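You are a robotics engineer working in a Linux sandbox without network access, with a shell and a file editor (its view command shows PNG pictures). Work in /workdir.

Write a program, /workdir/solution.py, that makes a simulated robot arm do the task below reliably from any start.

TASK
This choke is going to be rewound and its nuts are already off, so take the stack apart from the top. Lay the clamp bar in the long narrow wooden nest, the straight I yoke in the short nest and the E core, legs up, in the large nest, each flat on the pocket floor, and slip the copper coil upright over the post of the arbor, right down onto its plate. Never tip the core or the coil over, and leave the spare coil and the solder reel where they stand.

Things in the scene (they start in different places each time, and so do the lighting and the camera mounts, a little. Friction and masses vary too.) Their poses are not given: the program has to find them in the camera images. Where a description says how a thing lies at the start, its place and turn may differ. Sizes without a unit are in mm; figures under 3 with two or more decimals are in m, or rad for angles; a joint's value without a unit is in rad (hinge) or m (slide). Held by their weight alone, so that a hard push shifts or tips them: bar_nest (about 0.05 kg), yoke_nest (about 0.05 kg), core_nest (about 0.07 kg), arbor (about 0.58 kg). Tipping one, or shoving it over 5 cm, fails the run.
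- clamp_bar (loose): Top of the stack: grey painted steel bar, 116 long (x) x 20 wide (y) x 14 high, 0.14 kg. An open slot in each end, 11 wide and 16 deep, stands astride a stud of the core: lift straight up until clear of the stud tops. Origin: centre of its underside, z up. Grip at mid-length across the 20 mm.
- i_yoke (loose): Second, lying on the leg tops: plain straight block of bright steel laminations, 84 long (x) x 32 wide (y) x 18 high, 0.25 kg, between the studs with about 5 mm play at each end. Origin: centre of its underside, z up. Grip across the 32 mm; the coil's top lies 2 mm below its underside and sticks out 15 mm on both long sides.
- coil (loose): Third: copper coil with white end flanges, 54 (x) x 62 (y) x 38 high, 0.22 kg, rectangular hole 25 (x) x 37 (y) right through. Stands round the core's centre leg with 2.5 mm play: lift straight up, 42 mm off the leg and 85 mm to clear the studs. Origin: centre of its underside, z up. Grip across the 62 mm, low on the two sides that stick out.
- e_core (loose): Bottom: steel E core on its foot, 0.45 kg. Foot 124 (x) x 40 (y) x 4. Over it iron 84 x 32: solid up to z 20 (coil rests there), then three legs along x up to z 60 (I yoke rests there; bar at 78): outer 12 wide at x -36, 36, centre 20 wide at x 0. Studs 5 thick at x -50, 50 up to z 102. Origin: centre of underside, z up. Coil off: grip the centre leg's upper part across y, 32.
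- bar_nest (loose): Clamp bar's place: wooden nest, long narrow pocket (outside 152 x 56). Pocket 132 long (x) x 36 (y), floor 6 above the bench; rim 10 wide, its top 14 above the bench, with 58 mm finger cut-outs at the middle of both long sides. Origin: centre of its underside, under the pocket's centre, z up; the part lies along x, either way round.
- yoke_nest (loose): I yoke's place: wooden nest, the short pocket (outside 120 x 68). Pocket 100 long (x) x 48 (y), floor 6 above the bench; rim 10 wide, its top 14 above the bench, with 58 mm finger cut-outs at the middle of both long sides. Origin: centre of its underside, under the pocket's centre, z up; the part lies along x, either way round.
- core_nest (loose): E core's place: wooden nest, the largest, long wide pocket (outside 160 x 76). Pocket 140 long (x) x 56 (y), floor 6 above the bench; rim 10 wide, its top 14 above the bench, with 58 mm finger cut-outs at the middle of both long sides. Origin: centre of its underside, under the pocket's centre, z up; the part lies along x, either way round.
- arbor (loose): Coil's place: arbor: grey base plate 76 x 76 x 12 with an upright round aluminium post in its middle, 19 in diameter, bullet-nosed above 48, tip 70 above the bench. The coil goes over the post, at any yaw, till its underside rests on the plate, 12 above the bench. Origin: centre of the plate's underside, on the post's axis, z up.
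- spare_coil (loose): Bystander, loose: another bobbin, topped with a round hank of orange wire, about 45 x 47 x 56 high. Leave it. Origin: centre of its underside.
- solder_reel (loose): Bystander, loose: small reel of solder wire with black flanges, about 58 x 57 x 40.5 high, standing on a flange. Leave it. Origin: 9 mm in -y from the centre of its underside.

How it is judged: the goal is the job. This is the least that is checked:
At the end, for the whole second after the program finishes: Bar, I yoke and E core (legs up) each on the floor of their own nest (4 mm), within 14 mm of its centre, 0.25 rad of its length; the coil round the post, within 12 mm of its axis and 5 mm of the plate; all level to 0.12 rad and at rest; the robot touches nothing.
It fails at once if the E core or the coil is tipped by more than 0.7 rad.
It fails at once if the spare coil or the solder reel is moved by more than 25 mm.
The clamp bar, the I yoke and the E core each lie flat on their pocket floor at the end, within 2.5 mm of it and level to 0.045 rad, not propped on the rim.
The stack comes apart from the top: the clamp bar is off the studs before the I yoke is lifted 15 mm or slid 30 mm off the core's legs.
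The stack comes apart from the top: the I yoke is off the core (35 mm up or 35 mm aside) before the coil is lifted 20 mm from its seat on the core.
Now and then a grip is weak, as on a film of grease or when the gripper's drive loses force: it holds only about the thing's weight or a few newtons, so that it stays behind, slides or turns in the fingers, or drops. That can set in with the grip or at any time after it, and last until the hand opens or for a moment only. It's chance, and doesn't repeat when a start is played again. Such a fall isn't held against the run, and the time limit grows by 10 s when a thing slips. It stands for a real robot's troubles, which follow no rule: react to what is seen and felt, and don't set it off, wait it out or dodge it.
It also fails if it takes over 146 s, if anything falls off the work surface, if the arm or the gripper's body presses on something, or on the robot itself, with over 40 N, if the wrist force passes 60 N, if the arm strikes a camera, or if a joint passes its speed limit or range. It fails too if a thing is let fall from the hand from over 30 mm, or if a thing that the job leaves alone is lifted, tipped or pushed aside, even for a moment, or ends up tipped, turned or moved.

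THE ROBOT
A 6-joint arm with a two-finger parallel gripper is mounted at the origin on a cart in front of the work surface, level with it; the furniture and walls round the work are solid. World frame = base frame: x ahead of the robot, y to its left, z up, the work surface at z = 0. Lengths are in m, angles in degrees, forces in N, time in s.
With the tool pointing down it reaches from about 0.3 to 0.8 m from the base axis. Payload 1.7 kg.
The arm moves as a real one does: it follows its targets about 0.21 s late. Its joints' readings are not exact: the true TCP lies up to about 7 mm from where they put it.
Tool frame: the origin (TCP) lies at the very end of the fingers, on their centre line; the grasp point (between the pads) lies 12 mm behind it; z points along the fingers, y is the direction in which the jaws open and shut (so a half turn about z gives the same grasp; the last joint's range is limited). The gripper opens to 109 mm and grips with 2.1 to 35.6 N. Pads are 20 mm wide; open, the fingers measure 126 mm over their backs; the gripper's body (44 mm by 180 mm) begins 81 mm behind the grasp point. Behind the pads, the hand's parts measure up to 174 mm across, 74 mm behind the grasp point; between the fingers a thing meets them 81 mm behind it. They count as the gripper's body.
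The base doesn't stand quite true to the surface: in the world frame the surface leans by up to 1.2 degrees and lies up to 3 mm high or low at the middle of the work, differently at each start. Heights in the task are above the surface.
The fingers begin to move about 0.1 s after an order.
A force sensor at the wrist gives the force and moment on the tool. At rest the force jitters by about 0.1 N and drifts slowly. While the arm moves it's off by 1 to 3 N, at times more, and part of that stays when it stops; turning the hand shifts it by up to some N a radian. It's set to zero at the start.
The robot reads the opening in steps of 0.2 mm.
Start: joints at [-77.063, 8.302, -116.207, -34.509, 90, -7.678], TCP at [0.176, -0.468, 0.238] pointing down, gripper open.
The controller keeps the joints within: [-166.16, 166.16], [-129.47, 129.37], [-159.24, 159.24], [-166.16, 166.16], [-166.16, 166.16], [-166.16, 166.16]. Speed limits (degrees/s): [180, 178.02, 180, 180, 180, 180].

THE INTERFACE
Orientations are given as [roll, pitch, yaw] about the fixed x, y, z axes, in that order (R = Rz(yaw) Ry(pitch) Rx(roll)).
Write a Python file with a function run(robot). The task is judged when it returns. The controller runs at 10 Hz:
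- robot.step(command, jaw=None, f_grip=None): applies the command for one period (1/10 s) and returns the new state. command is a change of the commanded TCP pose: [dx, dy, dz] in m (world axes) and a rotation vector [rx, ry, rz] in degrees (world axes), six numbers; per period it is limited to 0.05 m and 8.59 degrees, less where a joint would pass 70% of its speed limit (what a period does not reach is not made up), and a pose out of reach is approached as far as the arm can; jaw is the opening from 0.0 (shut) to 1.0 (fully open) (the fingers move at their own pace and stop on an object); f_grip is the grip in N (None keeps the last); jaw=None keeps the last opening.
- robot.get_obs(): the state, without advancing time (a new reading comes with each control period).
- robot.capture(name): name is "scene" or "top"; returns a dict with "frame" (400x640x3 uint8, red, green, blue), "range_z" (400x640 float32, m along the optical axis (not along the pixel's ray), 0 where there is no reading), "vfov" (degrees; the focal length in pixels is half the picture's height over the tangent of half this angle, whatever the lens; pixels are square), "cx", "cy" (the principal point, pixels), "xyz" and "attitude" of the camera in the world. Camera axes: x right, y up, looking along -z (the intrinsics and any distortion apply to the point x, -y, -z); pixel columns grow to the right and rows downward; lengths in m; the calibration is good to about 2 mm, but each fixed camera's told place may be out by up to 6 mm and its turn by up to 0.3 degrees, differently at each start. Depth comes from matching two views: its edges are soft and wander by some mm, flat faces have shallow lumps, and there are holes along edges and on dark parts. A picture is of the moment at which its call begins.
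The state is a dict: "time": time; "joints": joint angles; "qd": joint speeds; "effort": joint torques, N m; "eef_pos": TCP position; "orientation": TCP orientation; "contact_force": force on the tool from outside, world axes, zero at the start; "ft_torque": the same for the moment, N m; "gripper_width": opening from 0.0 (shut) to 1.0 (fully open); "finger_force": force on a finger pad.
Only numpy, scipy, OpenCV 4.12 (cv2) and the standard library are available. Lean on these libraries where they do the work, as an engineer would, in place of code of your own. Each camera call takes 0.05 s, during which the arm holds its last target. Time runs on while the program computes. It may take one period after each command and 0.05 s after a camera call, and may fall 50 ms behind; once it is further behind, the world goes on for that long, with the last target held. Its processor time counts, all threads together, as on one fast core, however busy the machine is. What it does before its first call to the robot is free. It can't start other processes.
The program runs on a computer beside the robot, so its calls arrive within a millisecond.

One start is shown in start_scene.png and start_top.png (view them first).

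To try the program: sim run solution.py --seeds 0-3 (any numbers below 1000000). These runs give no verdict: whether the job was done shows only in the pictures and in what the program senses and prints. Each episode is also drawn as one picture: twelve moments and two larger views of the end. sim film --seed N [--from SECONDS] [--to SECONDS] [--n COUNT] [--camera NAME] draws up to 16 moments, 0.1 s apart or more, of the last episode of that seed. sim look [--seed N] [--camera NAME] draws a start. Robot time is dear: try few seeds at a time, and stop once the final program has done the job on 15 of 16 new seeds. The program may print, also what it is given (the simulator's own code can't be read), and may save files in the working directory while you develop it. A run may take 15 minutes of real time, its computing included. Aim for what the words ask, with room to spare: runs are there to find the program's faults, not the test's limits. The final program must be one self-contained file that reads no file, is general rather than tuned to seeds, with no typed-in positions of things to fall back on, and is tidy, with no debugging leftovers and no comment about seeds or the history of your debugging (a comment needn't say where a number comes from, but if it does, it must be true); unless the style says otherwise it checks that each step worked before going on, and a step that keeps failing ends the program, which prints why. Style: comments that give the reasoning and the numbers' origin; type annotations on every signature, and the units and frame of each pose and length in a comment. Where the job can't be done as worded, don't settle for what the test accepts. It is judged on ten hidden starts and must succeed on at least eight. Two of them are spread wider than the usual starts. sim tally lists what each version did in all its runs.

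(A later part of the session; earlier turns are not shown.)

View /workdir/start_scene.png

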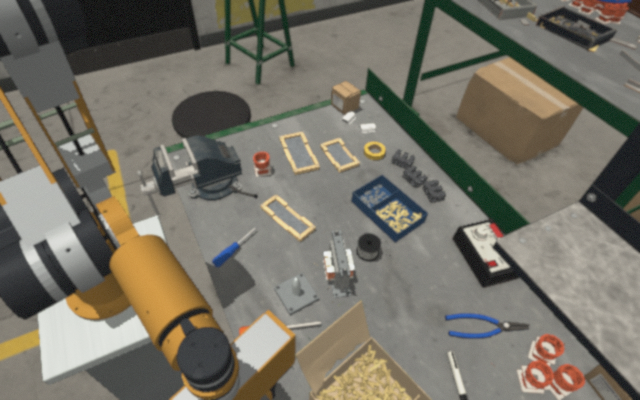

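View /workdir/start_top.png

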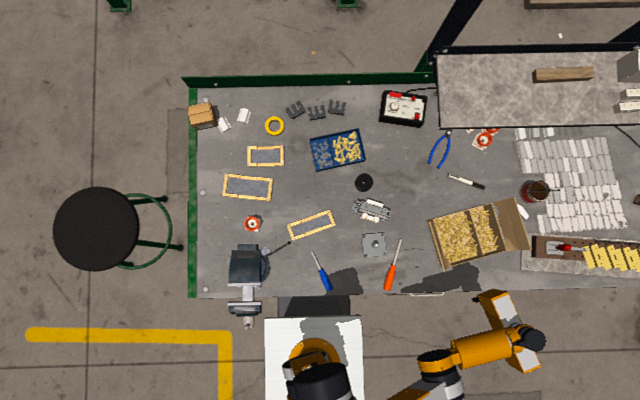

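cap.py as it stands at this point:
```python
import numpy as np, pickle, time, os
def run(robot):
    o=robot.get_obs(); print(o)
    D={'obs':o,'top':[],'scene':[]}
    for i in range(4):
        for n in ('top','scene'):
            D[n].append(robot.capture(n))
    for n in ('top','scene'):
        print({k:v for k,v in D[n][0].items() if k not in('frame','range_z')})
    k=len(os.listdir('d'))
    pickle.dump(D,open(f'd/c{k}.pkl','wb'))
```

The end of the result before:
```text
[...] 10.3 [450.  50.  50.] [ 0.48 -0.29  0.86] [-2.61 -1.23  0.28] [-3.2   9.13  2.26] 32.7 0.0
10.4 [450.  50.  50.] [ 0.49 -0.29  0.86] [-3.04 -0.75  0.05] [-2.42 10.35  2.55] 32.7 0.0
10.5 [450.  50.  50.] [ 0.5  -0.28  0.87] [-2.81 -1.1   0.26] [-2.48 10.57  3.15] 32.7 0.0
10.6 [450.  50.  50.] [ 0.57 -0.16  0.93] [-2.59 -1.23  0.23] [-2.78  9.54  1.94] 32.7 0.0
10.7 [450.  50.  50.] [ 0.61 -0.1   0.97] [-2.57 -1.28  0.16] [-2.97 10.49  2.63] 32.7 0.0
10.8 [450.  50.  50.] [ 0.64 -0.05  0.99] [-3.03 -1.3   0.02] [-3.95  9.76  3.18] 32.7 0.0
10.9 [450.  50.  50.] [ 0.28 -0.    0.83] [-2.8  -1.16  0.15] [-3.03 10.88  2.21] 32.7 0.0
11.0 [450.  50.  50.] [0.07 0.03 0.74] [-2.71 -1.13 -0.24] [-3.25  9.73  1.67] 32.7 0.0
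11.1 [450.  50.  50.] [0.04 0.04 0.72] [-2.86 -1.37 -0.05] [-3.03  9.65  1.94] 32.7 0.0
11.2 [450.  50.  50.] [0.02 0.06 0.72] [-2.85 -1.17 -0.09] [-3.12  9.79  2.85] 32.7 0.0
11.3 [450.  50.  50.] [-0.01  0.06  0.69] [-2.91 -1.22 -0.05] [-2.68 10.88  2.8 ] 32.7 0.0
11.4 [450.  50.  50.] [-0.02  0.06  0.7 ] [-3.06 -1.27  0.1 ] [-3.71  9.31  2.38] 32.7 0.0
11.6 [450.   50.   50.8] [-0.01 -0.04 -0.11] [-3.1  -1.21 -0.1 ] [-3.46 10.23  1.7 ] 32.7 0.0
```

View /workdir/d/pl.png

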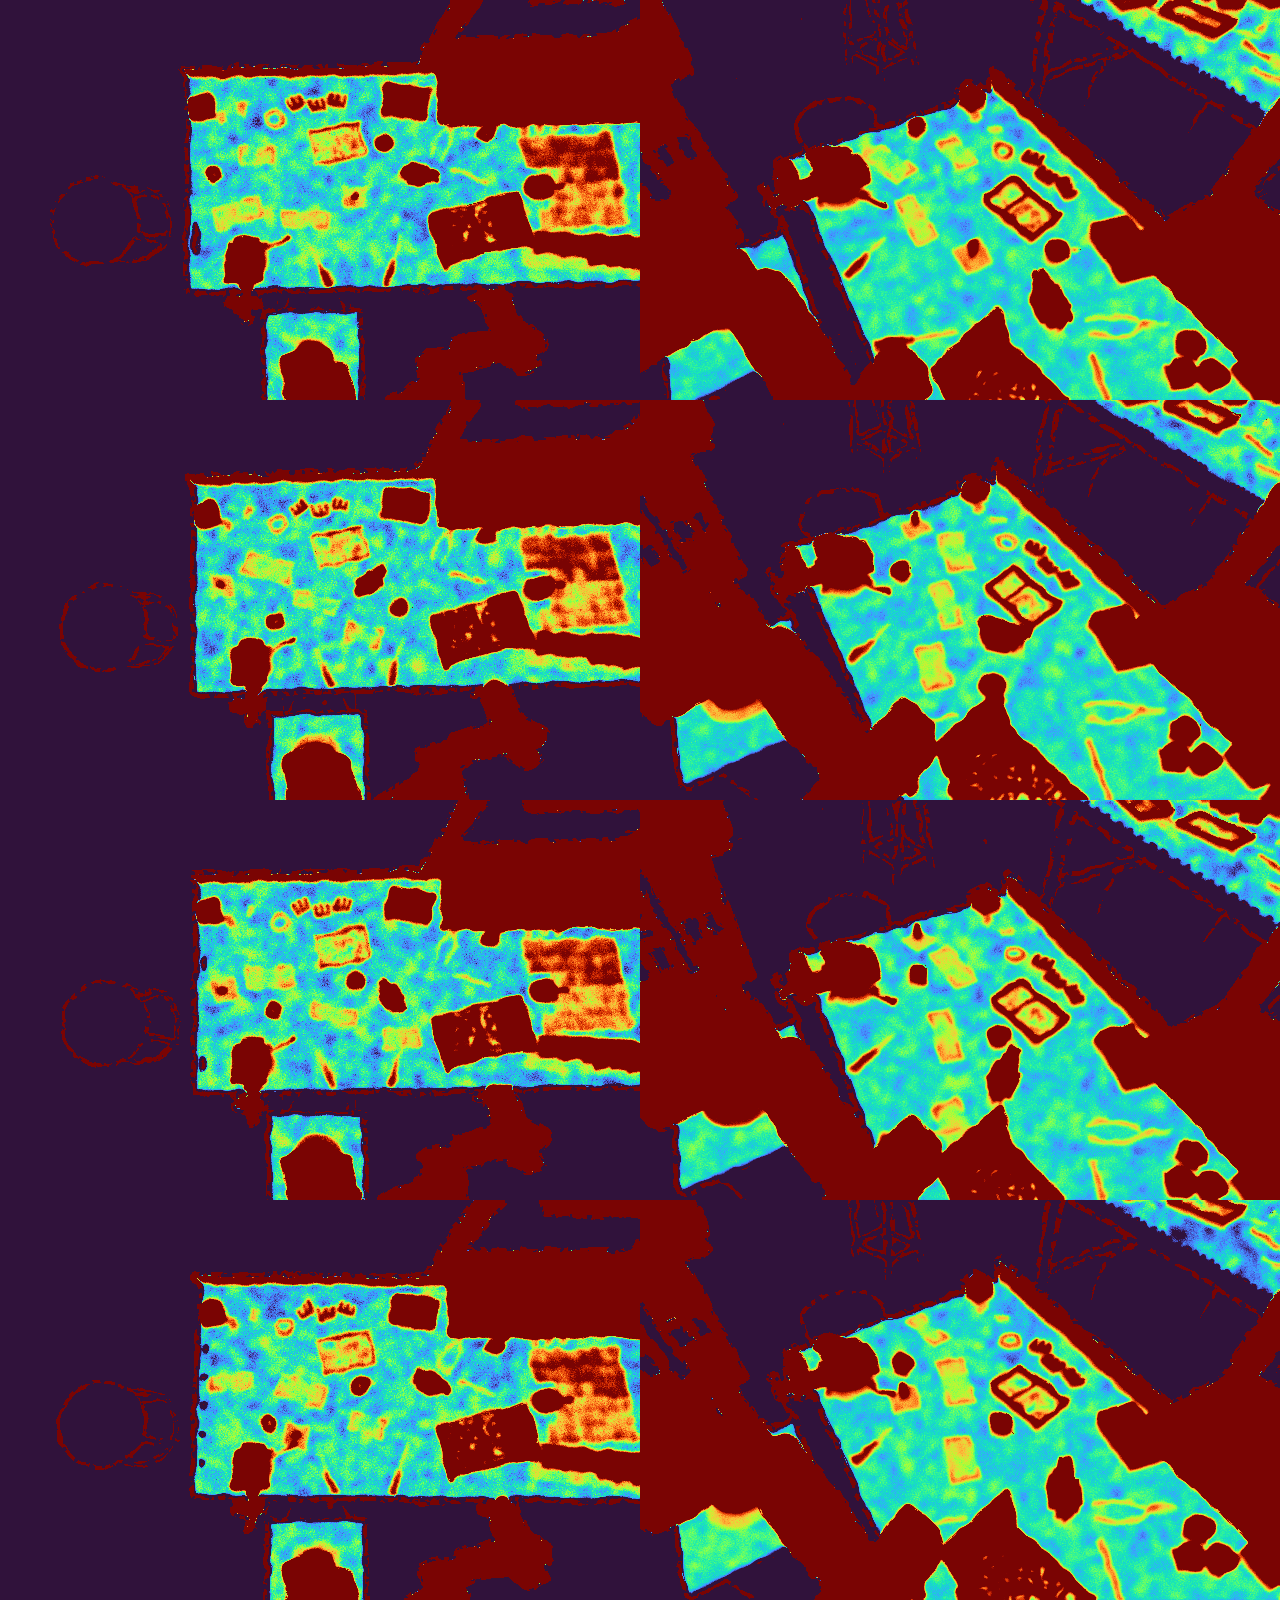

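```bash
cd /workdir; cat > per.py <<'E'
from __future__ import annotations

import itertools
from dataclasses import dataclass, field
from typing import Any, Callable

import cv2
import numpy as np
from scipy.spatial.transform import Rotation

Array = np.ndarray
MM = 1e-3
cv2.setNumThreads(1)  # all threads' time counts, so more of them gain nothing


class Failure(Exception):
    """A step that cannot be done; the message says why."""


# --------------------------------------------------------------------------- shapes
def box(sx: float, sy: float, z0: float, z1: float, x: float = 0, y: float = 0, tint: float = 0) -> list[float]:
    """Box of sx by sy round (x, y), from z0 to z1: mm in, its two corners in m out, in the thing's frame.

    tint is 1 for wood and orange paint, which are redder than all that is round them.
    """
    return [(x - sx / 2) * MM, (y - sy / 2) * MM, z0 * MM, (x + sx / 2) * MM, (y + sy / 2) * MM, z1 * MM, tint]


def nest_shape(length: float, width: float) -> Array:
    """Nest of the given outside size (mm): base, grey floor, and a 10 mm rim with 58 mm cut-outs."""
    stub = (length - 58) / 2
    boxes = [box(length, width, 0, 5.9, tint=1), box(length - 20, width - 20, 5.9, 6)]
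    for sx in (-1, 1):
        boxes.append(box(10, width - 20, 5.9, 14, x=sx * (length - 10) / 2, tint=1))
        boxes += [box(stub, 10, 5.9, 14, sx * (length - stub) / 2, sy * (width - 10) / 2, 1) for sy in (-1, 1)]
    return np.array(boxes)


def raised(shape: Array, dz: float) -> Array:
    """The shape moved up by dz (m) in its own frame."""
    return shape + np.array([0, 0, dz, 0, 0, dz, 0])


BAR = np.array([box(116, 20, 0, 14)])
YOKE = np.array([box(84, 32, 0, 18)])
COIL = np.array([box(54, 12.5, 0, 38, y=s * 24.75) for s in (-1, 1)] + [box(14.5, 37, 0, 38, x=s * 19.75) for s in (-1, 1)])
CORE = np.array([box(124, 40, 0, 4), box(84, 32, 4, 20), box(20, 32, 20, 60)]
                + [box(12, 32, 20, 60, x=s * 36) for s in (-1, 1)] + [box(5, 5, 4, 102, x=s * 50) for s in (-1, 1)])
ARBOR = np.array([box(76, 76, 0, 12), box(16, 16, 12, 56), box(9, 9, 56, 68)])
HAND = np.array([box(44, 180, 93, 160, tint=1), box(40, 172, 160, 161)])
NESTS = {"bar": nest_shape(152, 56), "yoke": nest_shape(120, 68), "core": nest_shape(160, 76)}
STACK = np.vstack([CORE, raised(COIL, .02), raised(YOKE, .06), raised(BAR, .078)])


def place(points: Array, poses: Array) -> Array:
    """Points (n, 3) of a thing, put at each of poses (k, 4): gives (k, n, 3), m, bench frame."""
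    poses = np.atleast_2d(poses).astype(np.float32)
    x, y, z = points.astype(np.float32).T
    c, s = np.cos(poses[:, 3:]), np.sin(poses[:, 3:])
    return np.stack([c * x - s * y + poses[:, :1], s * x + c * y + poses[:, 1:2], z + poses[:, 2:3]], -1)


def turn(yaw: float) -> Array:
    """Rotation matrix of yaw (rad) about z."""
    return Rotation.from_euler("z", yaw).as_matrix()


def cast(shape: Array, eye: Array, rays: Array) -> tuple[Array, Array, Array]:
    """First hit of eye + t * rays on the shape (m, its frame): t (inf: none), the face's axis, the tint."""
    inverse = 1 / np.where(rays == 0, 1e-12, rays)[:, None]
    a, b = (shape[:, :3] - eye) * inverse, (shape[:, 3:6] - eye) * inverse
    near = np.minimum(a, b)
    t = np.where(near.max(2) <= np.maximum(a, b).min(2), near.max(2), np.inf)
    first, rows = t.argmin(1), np.arange(len(rays))
    hit = np.isfinite(t[rows, first])
    return t[rows, first], np.where(hit, near[rows, first].argmax(1), -1), shape[first, 6] * hit


def edge_points(shape: Array) -> tuple[Array, Array]:
    """Points about 4 mm apart along all edges of the shape's boxes, and their directions (m, its frame)."""
    points, along = [], []
    for corners, axis in itertools.product(shape[:, :6].reshape(-1, 2, 3), range(3)):
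        n = int((corners[1, axis] - corners[0, axis]) / (4 * MM))
        for ends in itertools.product((0, 1), repeat=2):
            line = np.tile(corners[np.insert(ends, axis, 0), range(3)], (n, 1))
            line[:, axis] = np.linspace(*corners[:, axis], 2 * n + 1)[1::2]
            points.append(line)
            along.append(np.tile(np.eye(3)[axis], (n, 1)))
    return np.vstack(points), np.vstack(along)


# --------------------------------------------------------------------------- cameras
@dataclass
class View:
    """A picture with depth. rotation and eye (m) are the camera's pose, at first in the world frame."""
    colour: Array
    depth: Array
    focal: float
    centre: Array
    rotation: Array
    eye: Array
    slopes: dict[bool, Array] = field(default_factory=dict)

    @staticmethod
    def of(shots: list[dict[str, Any]]) -> View:
        """The mean of several captures of one camera."""
        depths = np.stack([s["range_z"] for s in shots])
        first = shots[0]
        return View(np.mean([s["frame"] for s in shots], 0, dtype=np.float32),
                    depths.sum(0) / np.maximum((depths > 0).sum(0, dtype=np.float32), 1),
                    float(depths.shape[1] / 2 / np.tan(np.radians(first["vfov"] / 2))), np.array([first["cx"], first["cy"]]),
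                    Rotation.from_euler("xyz", first["attitude"], degrees=True).as_matrix(), np.array(first["xyz"]))

    def project(self, points: Array) -> tuple[Array, Array]:
        """Pixels (column, row) and depths (m) of points (..., 3)."""
        q = (points.astype(np.float32) - self.eye.astype(np.float32)) @ (self.rotation * [1, -1, -1]).astype(np.float32)
        return q[..., :2] * (self.focal / q[..., 2:]) + self.centre.astype(np.float32), q[..., 2]

    def cloud(self) -> Array:
        """The points (n, 3) that the depth picture shows, m."""
        rows, cols = np.nonzero(self.depth)
        z = self.depth[rows, cols]
        q = np.stack([(cols - self.centre[0]) / self.focal * z, (self.centre[1] - rows) / self.focal * z, -z], 1)
        return q @ self.rotation.T + self.eye

    def level(self) -> tuple[Array, Array]:
        """Fit the bench's plane and make it z = 0; returns that frame's rotation and origin (m) in the old one."""
        p = self.cloud()
        p = p[(p[:, 0] > 0.25) & (p[:, 0] < 0.8) & (abs(p[:, 1]) < 0.4) & (abs(p[:, 2]) < 0.03)]
        design, keep = np.c_[p[:, :2], np.ones(len(p))], np.ones(len(p), bool)
        for limit in (10, 6, 4, 4, 4, 4):  # mm: narrows down to twice the depth noise
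            plane = np.linalg.lstsq(design[keep], p[keep, 2], rcond=None)[0]
            keep = abs(design @ plane - p[:, 2]) < limit * MM
        rotation = Rotation.from_rotvec([plane[1], -plane[0], 0]).as_matrix()
        origin = np.array([0, 0, plane[2]])
        self.rotation, self.eye = rotation.T @ self.rotation, rotation.T @ (self.eye - origin)
        return rotation, origin

    def slope(self, tinted: bool) -> Array:
        """Gradient (2 channels) per colour channel, or of red minus blue alone; grey levels per pixel."""
        if tinted not in self.slopes:
            image = self.colour[..., 0] - self.colour[..., 2] if tinted else self.colour
            self.slopes[tinted] = [cv2.Scharr(image, cv2.CV_32F, *d, scale=1 / 32) for d in ((1, 0), (0, 1))]
        return self.slopes[tinted]


def sample(image: Array, pixels: Array, mode: int = cv2.INTER_LINEAR) -> Array:
    """The image's values at pixels (k, n, 2); 0 outside."""
    return cv2.remap(image, pixels, None, mode)


class Outline:
    """The edges of a shape that a view shows, if the shape is near pose."""

    def __init__(self, view: View, shape: Array, pose: Array) -> None:
        self.view, self.tinted = view, bool(shape[:, 6].any())
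        points, along = edge_points(shape)
        eye = turn(pose[3]).T @ (view.eye - pose[:3])
        across = np.cross(points - eye, along)
        across *= 0.3 * MM / np.linalg.norm(across, axis=1, keepdims=True)
        # Look just past each side of the edge: it shows if it is in front and the two sides differ.
        (t0, face0, tint0), (t1, face1, tint1) = (cast(shape, eye, points + s * across - eye) for s in (-1, 1))
        t0, t1 = np.minimum(t0, 2), np.minimum(t1, 2)
        differ = tint0 != tint1 if self.tinted else (face0 != face1) | (abs(t0 - t1) > 0.004)
        pixels, depth = view.project(place(points, pose))
        seen = sample(view.depth, pixels, cv2.INTER_NEAREST)[0]
        hidden = (seen > 0) & (seen < depth[0] - 0.04)  # behind the arm or the clutter
        keep = differ & (abs(np.minimum(t0, t1) - 1) < 0.003) & ~hidden
        step = (view.project(place(points + 10 * along * MM, pose))[0] - pixels)[0]
        normal = step[:, ::-1] * [1, -1] / (np.linalg.norm(step, axis=1, keepdims=True) + 1e-9)
        normal *= np.sign((normal * (view.project(place(points + across, pose))[0] - pixels)[0]).sum(1))[:, None]
        if self.tinted:
            normal *= (tint1 - tint0)[:, None]
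        self.points, self.normal = points[keep], normal[keep].astype(np.float32)
        # An edge seen end-on covers few pixels and counts for as much.
        self.weight = np.minimum(np.linalg.norm(step[keep], axis=1) / 2.5, 1).astype(np.float32)

    def match(self, points: Array) -> Array:
        """How well the picture's edges run through each of k placings (k, n, 3) of the outline."""
        if not len(self.points):
            return np.zeros(len(points))
        pixels = self.view.project(points)[0]
        gx, gy = (sample(g, pixels, cv2.INTER_CUBIC) for g in self.view.slope(self.tinted))
        if self.tinted:
            rise = gx * self.normal[:, 0] + gy * self.normal[:, 1]
        else:
            rise = gx * self.normal[:, :1] + gy * self.normal[:, 1:]
            rise = np.sqrt(np.einsum("knc,knc->kn", rise, rise) / 3)
        # Soft saturation, so that a few glaring edges cannot outvote the others.
        return (rise / (abs(rise) + 25)) @ self.weight


def climb(score: Callable[[Array], Array], start: Array, step: Array, reach: int) -> tuple[Array, float]:
    """Maximise score: a grid of +-reach steps round start, then ever finer ones. A step of 0 fixes that value."""
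    best = np.array(start, float)
    for scale in (1, 0.5, 0.5, 0.25, 0.25, 0.125, 0.0625):
        ranges = [range(-reach, reach + 1) if s else [0] for s in step]
        trials = best + np.array(list(itertools.product(*ranges))) * step * scale
        scores = score(trials)
        best, reach = trials[scores.argmax()], 1
    return best, float(scores.max())


def fit(views: list[View], shape: Array, pose: Array, step: Array, reach: int) -> tuple[Array, float]:
    """The pose near the given one at which the shape's edges match the views best, and the match (0 to 1)."""
    outlines = [Outline(v, shape, pose) for v in views]
    best, score = climb(lambda p: sum(o.match(place(o.points, p)) for o in outlines), pose, step, reach)
    return best, score / max(sum(o.weight.sum() for o in outlines), 1)


FLAT = np.array([2.5 * MM, 2.5 * MM, 0, 0.04])  # search steps for a thing lying on the bench: under a pixel
FREE = np.array([3 * MM, 3 * MM, 3 * MM, 0])

# --------------------------------------------------------------------------- maps of the bench
CELL = 3 * MM  # about a pixel of the top camera
GRID_X, GRID_Y = np.arange(0.2, 0.86, CELL), np.arange(-0.5, 0.52, CELL)
GRID = np.stack(np.meshgrid(GRID_X, GRID_Y, indexing="ij"), -1)


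def height_map(views: list[View]) -> tuple[Array, Array]:
    """Height (m) of each cell of GRID, and whether any camera saw it."""
    top = np.full(GRID.shape[:2], -1, np.float32)
    p = np.vstack([v.cloud() for v in views])
    cells = np.rint((p[:, :2] - GRID[0, 0]) / CELL).astype(int)
    keep = ((cells >= 0) & (cells < top.shape)).all(1) & (p[:, 2] > -0.02) & (p[:, 2] < 0.2)
    np.maximum.at(top, tuple(cells[keep].T), p[keep, 2].astype(np.float32))
    return np.maximum(top, 0), top > -1


def footprint(shape: Array, yaw: float, half: int, margin: float = 0) -> Array:
    """Heights (m) of the shape, widened by margin (m) and turned by yaw, on cells round its origin."""
    axis = np.arange(-half, half + 1) * CELL
    xy = np.stack(np.meshgrid(axis, axis, indexing="ij"), -1) @ turn(yaw)[:2, :2]
    inside = ((xy[:, :, None] >= shape[:, :2] - margin) & (xy[:, :, None] <= shape[:, 3:5] + margin)).all(3)
    return (inside * shape[:, 5]).max(2).astype(np.float32)


def correlate(image: Array, kernel: Array) -> Array:
    return cv2.filter2D(image, cv2.CV_32F, kernel, borderType=cv2.BORDER_CONSTANT)


def peaks(scores: Array, yaws: Array, count: int) -> list[tuple[Array, float]]:
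    """The best poses in scores (yaw, x, y), at least 30 mm apart, with their scores."""
    best, found = scores.max(0), []
    for _ in range(count):
        i, j = np.unravel_index(best.argmax(), best.shape)
        found.append((np.array([*GRID[i, j], 0, yaws[scores[:, i, j].argmax()]]), float(best[i, j])))
        best[np.linalg.norm(GRID - GRID[i, j], axis=2) < 0.03] = -np.inf
    return found


def find_by_height(heights: Array, seen: Array, shape: Array, count: int) -> list[tuple[Array, float]]:
    """Likely poses of a shape standing free on the bench; score 1 is a perfect match, 0 that of bare bench."""
    weight = seen.astype(np.float32)
    half = int((np.hypot(*shape[:, 3:5].max(0)) + 0.015) / CELL)
    root = np.sqrt(heights + 0.005) - np.sqrt(0.005)  # tall things have the larger errors at their edges
    root = root.astype(np.float32) * weight
    yaws, scores = np.radians(np.arange(0, 180, 10)), []
    for yaw in yaws:
        model = np.sqrt(cv2.GaussianBlur(footprint(shape, yaw, half), (0, 0), 1) + 0.005) - 0.005 ** 0.5
        mask = (footprint(shape, yaw, half, 0.015) > 0).astype(np.float32)
        size = correlate(weight, model ** 2)
        scores.append((2 * correlate(root, model) - correlate(root ** 2, mask)) / np.maximum(size, 0.7 * (model ** 2).sum()))
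    return peaks(np.array(scores), yaws, count)


def find_nests(top: View) -> dict[str, Array]:
    """Rough poses of the three nests: rings of wood colour with grey inside and outside."""
    colour = sample(top.colour, top.project(np.dstack([GRID, np.full(GRID.shape[:2], 0.012)]))[0])
    red = (colour[..., 0] - colour[..., 2]) / (colour[..., 0] + colour[..., 2] + 30)
    wood = np.clip((red - np.median(red)) / 0.12, 0, 1).astype(np.float32)
    yaws, found = np.radians(np.arange(0, 180, 6)), {}
    for name, shape in NESTS.items():
        scores = []
        for yaw in yaws:
            around, outer, inner = (footprint(shape[:1], yaw, 34, m * MM) > 0 for m in (9, 0, -10))
            rim, rest = outer & ~inner, inner | around & ~outer
            scores.append(correlate(wood, (rim / rim.sum() - rest / rest.sum()).astype(np.float32)))
        found[name], score = peaks(np.array(scores), yaws, 1)[0]
        print(name, round(score,2), end=' ')
    return found


def register(scene: View, nests: dict[str, Array]) -> None:
    """Shift, turn and scale the levelled scene camera until it sees the nests where the top camera does."""
    outlines = [Outline(scene, NESTS[name], pose) for name, pose in nests.items()]
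    pivot = np.mean(list(nests.values()), 0)[:3]
    points = [place(o.points, pose)[0] - pivot for o, pose in zip(outlines, nests.values())]

    def score(trials: Array) -> Array:  # rows: shift in x and y (m), log of the scale, turn (rad)
        poses = np.c_[trials[:, :2], 0 * trials[:, 2], trials[:, 3]]
        grow = np.exp(trials[:, 2])[:, None, None]
        return sum(o.match(place(p, poses) * grow + pivot) for o, p in zip(outlines, points))

    best = climb(score, np.zeros(4), np.array([3 * MM, 3 * MM, 0, 0]), 7)[0]
    best = climb(score, best, np.array([1 * MM, 1 * MM, 0.004, 0.005]), 1)[0]
    print('reg',best*1e3)
    back = turn(-best[3])
    scene.rotation = back @ scene.rotation
    scene.eye = back @ ((scene.eye - pivot) * np.exp(-best[2]) - [*best[:2], 0]) + pivot
    scene.depth = scene.depth * np.float32(np.exp(-best[2]))
E
cat > t1.py <<'E'
from per import *
import pickle,time,sys
np.set_printoptions(suppress=True,precision=1,linewidth=200)
U=np.array([1e3,1e3,1e3,57.3])
def draw(v,shape,pose,r=32,z=6):
    o=Outline(v,shape,pose); c=v.project(pose[:3]+[0,0,shape[:,[2,5]].mean()])[0]; u0=np.round(c).astype(int)-r
    im=np.pad(v.colour,((100,100),(100,100),(0,0)))[u0[1]+100:u0[1]+100+2*r,u0[0]+100:u0[0]+100+2*r,::-1].astype(np.uint8)
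    im=cv2.resize(im,None,fx=z,fy=z,interpolation=cv2.INTER_CUBIC)
    for p in v.project(place(o.points,pose))[0][0]: cv2.circle(im,tuple(((p-u0+.5)*z).astype(int)),1,(255,0,255),-1)
    return im
def setup(T,S):
    top,scene=View.of(T),View.of(S); fr=top.level(); scene.level()
    N=find_nests(top); N={n:fit([top],NESTS[n],p,FLAT,2)[0] for n,p in N.items()}
    register(scene,N); return top,scene,N,fr
if __name__=='__main__':
  rows=[]
  for k in range(4):
    D=pickle.load(open(f'd/c{k}.pkl','rb')); t=time.process_time()
    top,scene,N,_=setup(D['top'],D['scene']); print('t',time.process_time()-t)
    for n,p in N.items(): print(n,p*U,[((q-p)*U,round(s,2)) for q,s in [fit([scene],NESTS[n],p,FLAT,1)]])
    H,seen=height_map([top,scene]); row=[]
    for sh in (STACK,ARBOR):
        t=time.process_time();c=find_by_height(H,seen,sh,3); print([(p*U,round(s,2)) for p,s in c],time.process_time()-t)
        for vs in ([top],[scene],[top,scene]):
            t=time.process_time();p,s=fit(vs,sh,c[0][0],FLAT,3); print('   ',p*U,round(s,2),time.process_time()-t)
        row+=[draw(top,sh,p),draw(scene,sh,p,48,4)]
    row.append(draw(scene,NESTS['bar'],N['bar'],48,4))
    rows.append(np.hstack(row))
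  cv2.imwrite('d/o.png',np.vstack(rows))
  cv2.imwrite('d/H.png',cv2.resize(cv2.applyColorMap(np.clip(H/.12*255,0,255).astype(np.uint8),cv2.COLORMAP_TURBO)*seen[...,None],None,fx=4,fy=4,interpolation=0))
E
python3 t1.py
```

View /workdir/d/o.png

```text
bar 0.78 yoke 0.82 core 0.83 reg [ 6.6 -5.8 -2.3 -0.3]
t 3.6490393599999997
bar [448.8  24.1   0.   87. ] [(array([-0.2, -0.5,  0. ,  0. ]), np.float32(0.47))]
yoke [665.9 183.2   0.   91.6] [(array([0.3, 0.2, 0. , 0. ]), np.float32(0.48))]
core [474.4 247.8   0.  106.9] [(array([0. , 0.3, 0. , 0. ]), np.float32(0.49))]
[(array([ 587., -344.,    0.,   80.]), 0.82), (array([821., 358.,   0.,  60.]), 0.81), (array([ 833., -278.,    0.,  140.]), 0.67)] 1.59612672
    [ 583.3 -341.5    0.    79.1] 0.42 0.05416213799999969
    [ 582.9 -344.8    0.    79.6] 0.33 0.061263602999999556
    [ 583.1 -344.3    0.    79.9] 0.36 0.09728418400000027
[(array([ 521., -143.,    0.,   80.]), 0.88), (array([668., 154.,   0.,   0.]), 0.71), (array([446., -20.,   0.,  80.]), 0.68)] 1.9106313429999995
    [ 516.2 -138.5    0.    88.5] 0.38 0.023331359000000162
    [ 518.7 -145.     0.    89. ] 0.25 0.020723346000000475
    [ 521.6 -144.2    0.    88.2] 0.28 0.04136969700000037
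bar 0.78 yoke 0.8 core 0.77 reg [-6.2  6.2 -0.8  1.2]
t 3.292747298
bar [521.6  -7.8   0.   73.6] [(array([0.2, 0.2, 0. , 0. ]), np.float32(0.46))]
yoke [ 408.9 -160.4    0.    77.3] [(array([-0.3, -0.6,  0. ,  0. ]), np.float32(0.44))]
core [640.5 154.5   0.   75. ] [(array([0.3, 0.6, 0. , 0.1]), np.float32(0.48))]
[(array([ 581., -185.,    0.,  130.]), 0.87), (array([821., 352.,   0.,  80.]), 0.81), (array([ 839., -284.,    0.,  130.]), 0.69)] 1.699162105000001
    [ 580.4 -183.7    0.   131.9] 0.44 0.04785884500000037
    [ 578.5 -187.2    0.   134. ] 0.3 0.05059973500000048
    [ 579.4 -185.6    0.   132.9] 0.34 0.0941559699999992
[(array([587., 307.,   0.,  10.]), 0.83), (array([629., 106.,   0.,  80.]), 0.67), (array([656., 205.,   0.,  50.]), 0.67)] 1.5171728539999982
    [585.3 301.7   0.    5.3] 0.45 0.016738319999998197
    [586.1 305.    0.    4.7] 0.34 0.014330806000000251
    [585.4 302.3   0.    5.1] 0.38 0.027530367999997196
bar 0.82 yoke 0.8 core 0.8 reg [-0.6  4.2 -4.2  0.3]
t 3.987974806999997
bar [476.  -66.4   0.   77.6] [(array([0. , 0.3, 0. , 0. ]), np.float32(0.52))]
yoke [ 393.4 -291.9    0.    91.3] [(array([-0.3, -0.3,  0. , -0.7]), np.float32(0.51))]
core [603.6 145.2   0.   93.3] [(array([0.2, 0.5, 0. , 0. ]), np.float32(0.51))]
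[(array([ 533., -251.,    0.,   30.]), 0.83), (array([818., 346.,   0.,  80.]), 0.8), (array([ 836., -278.,    0.,  150.]), 0.7)] 1.7171646620000018
    [ 529.1 -250.8    0.    35.9] 0.48 0.06507395899999935
    [ 527.8 -254.1    0.    37.2] 0.31 0.07372167200000135
    [ 529.3 -252.6    0.    36.4] 0.37 0.11359060699999901
[(array([560., 298.,   0.,  10.]), 0.81), (array([602., 193.,   0.,   0.]), 0.7), (array([ 467., -107.,    0.,    0.]), 0.69)] 1.9561540939999986
    [563.6 296.1   0.    9.7] 0.37 0.025385793000001655
    [560.6 294.1   0.   16.7] 0.32 0.017480094000003277
    [559.8 292.5   0.   17.6] 0.33 0.03251240399999844
bar 0.77 yoke 0.81 core 0.84 reg [-5.4 -0.5  0.8  0.3]
t 3.9840688160000006
bar [603.7 286.9   0.   98.3] [(array([0.2, 0.9, 0. , 0. ]), np.float32(0.48))]
yoke [ 464.9 -162.7    0.    71.3] [(array([-0.2, -0.6,  0. ,  0.3]), np.float32(0.46))]
core [573.1  52.9   0.   72. ] [(array([0. , 0.3, 0. , 0.1]), np.float32(0.48))]
[(array([ 599., -362.,    0.,   60.]), 0.84), (array([824., 346.,   0.,  70.]), 0.84), (array([ 836., -272.,    0.,    0.]), 0.66)] 1.4588134619999984
    [ 597.8 -361.1    0.    58.3] 0.47 0.05530944799999915
    [ 596.5 -364.5    0.    57.9] 0.28 0.05643841199999855
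    [ 597.  -363.1    0.    58.3] 0.35 0.0995166300000001
[(array([ 473., -140.,    0.,   70.]), 0.71), (array([560.,   7.,   0.,  70.]), 0.7), (array([428.,  67.,   0.,  80.]), 0.7)] 1.5873139340000009
    [ 468.6 -139.8    0.    71. ] 0.28 0.016488764999998295
    [ 468.3 -139.2    0.    71.3] 0.17 0.018504965999994738
    [ 468.5 -139.7    0.    71. ] 0.22 0.03604824800000017
```

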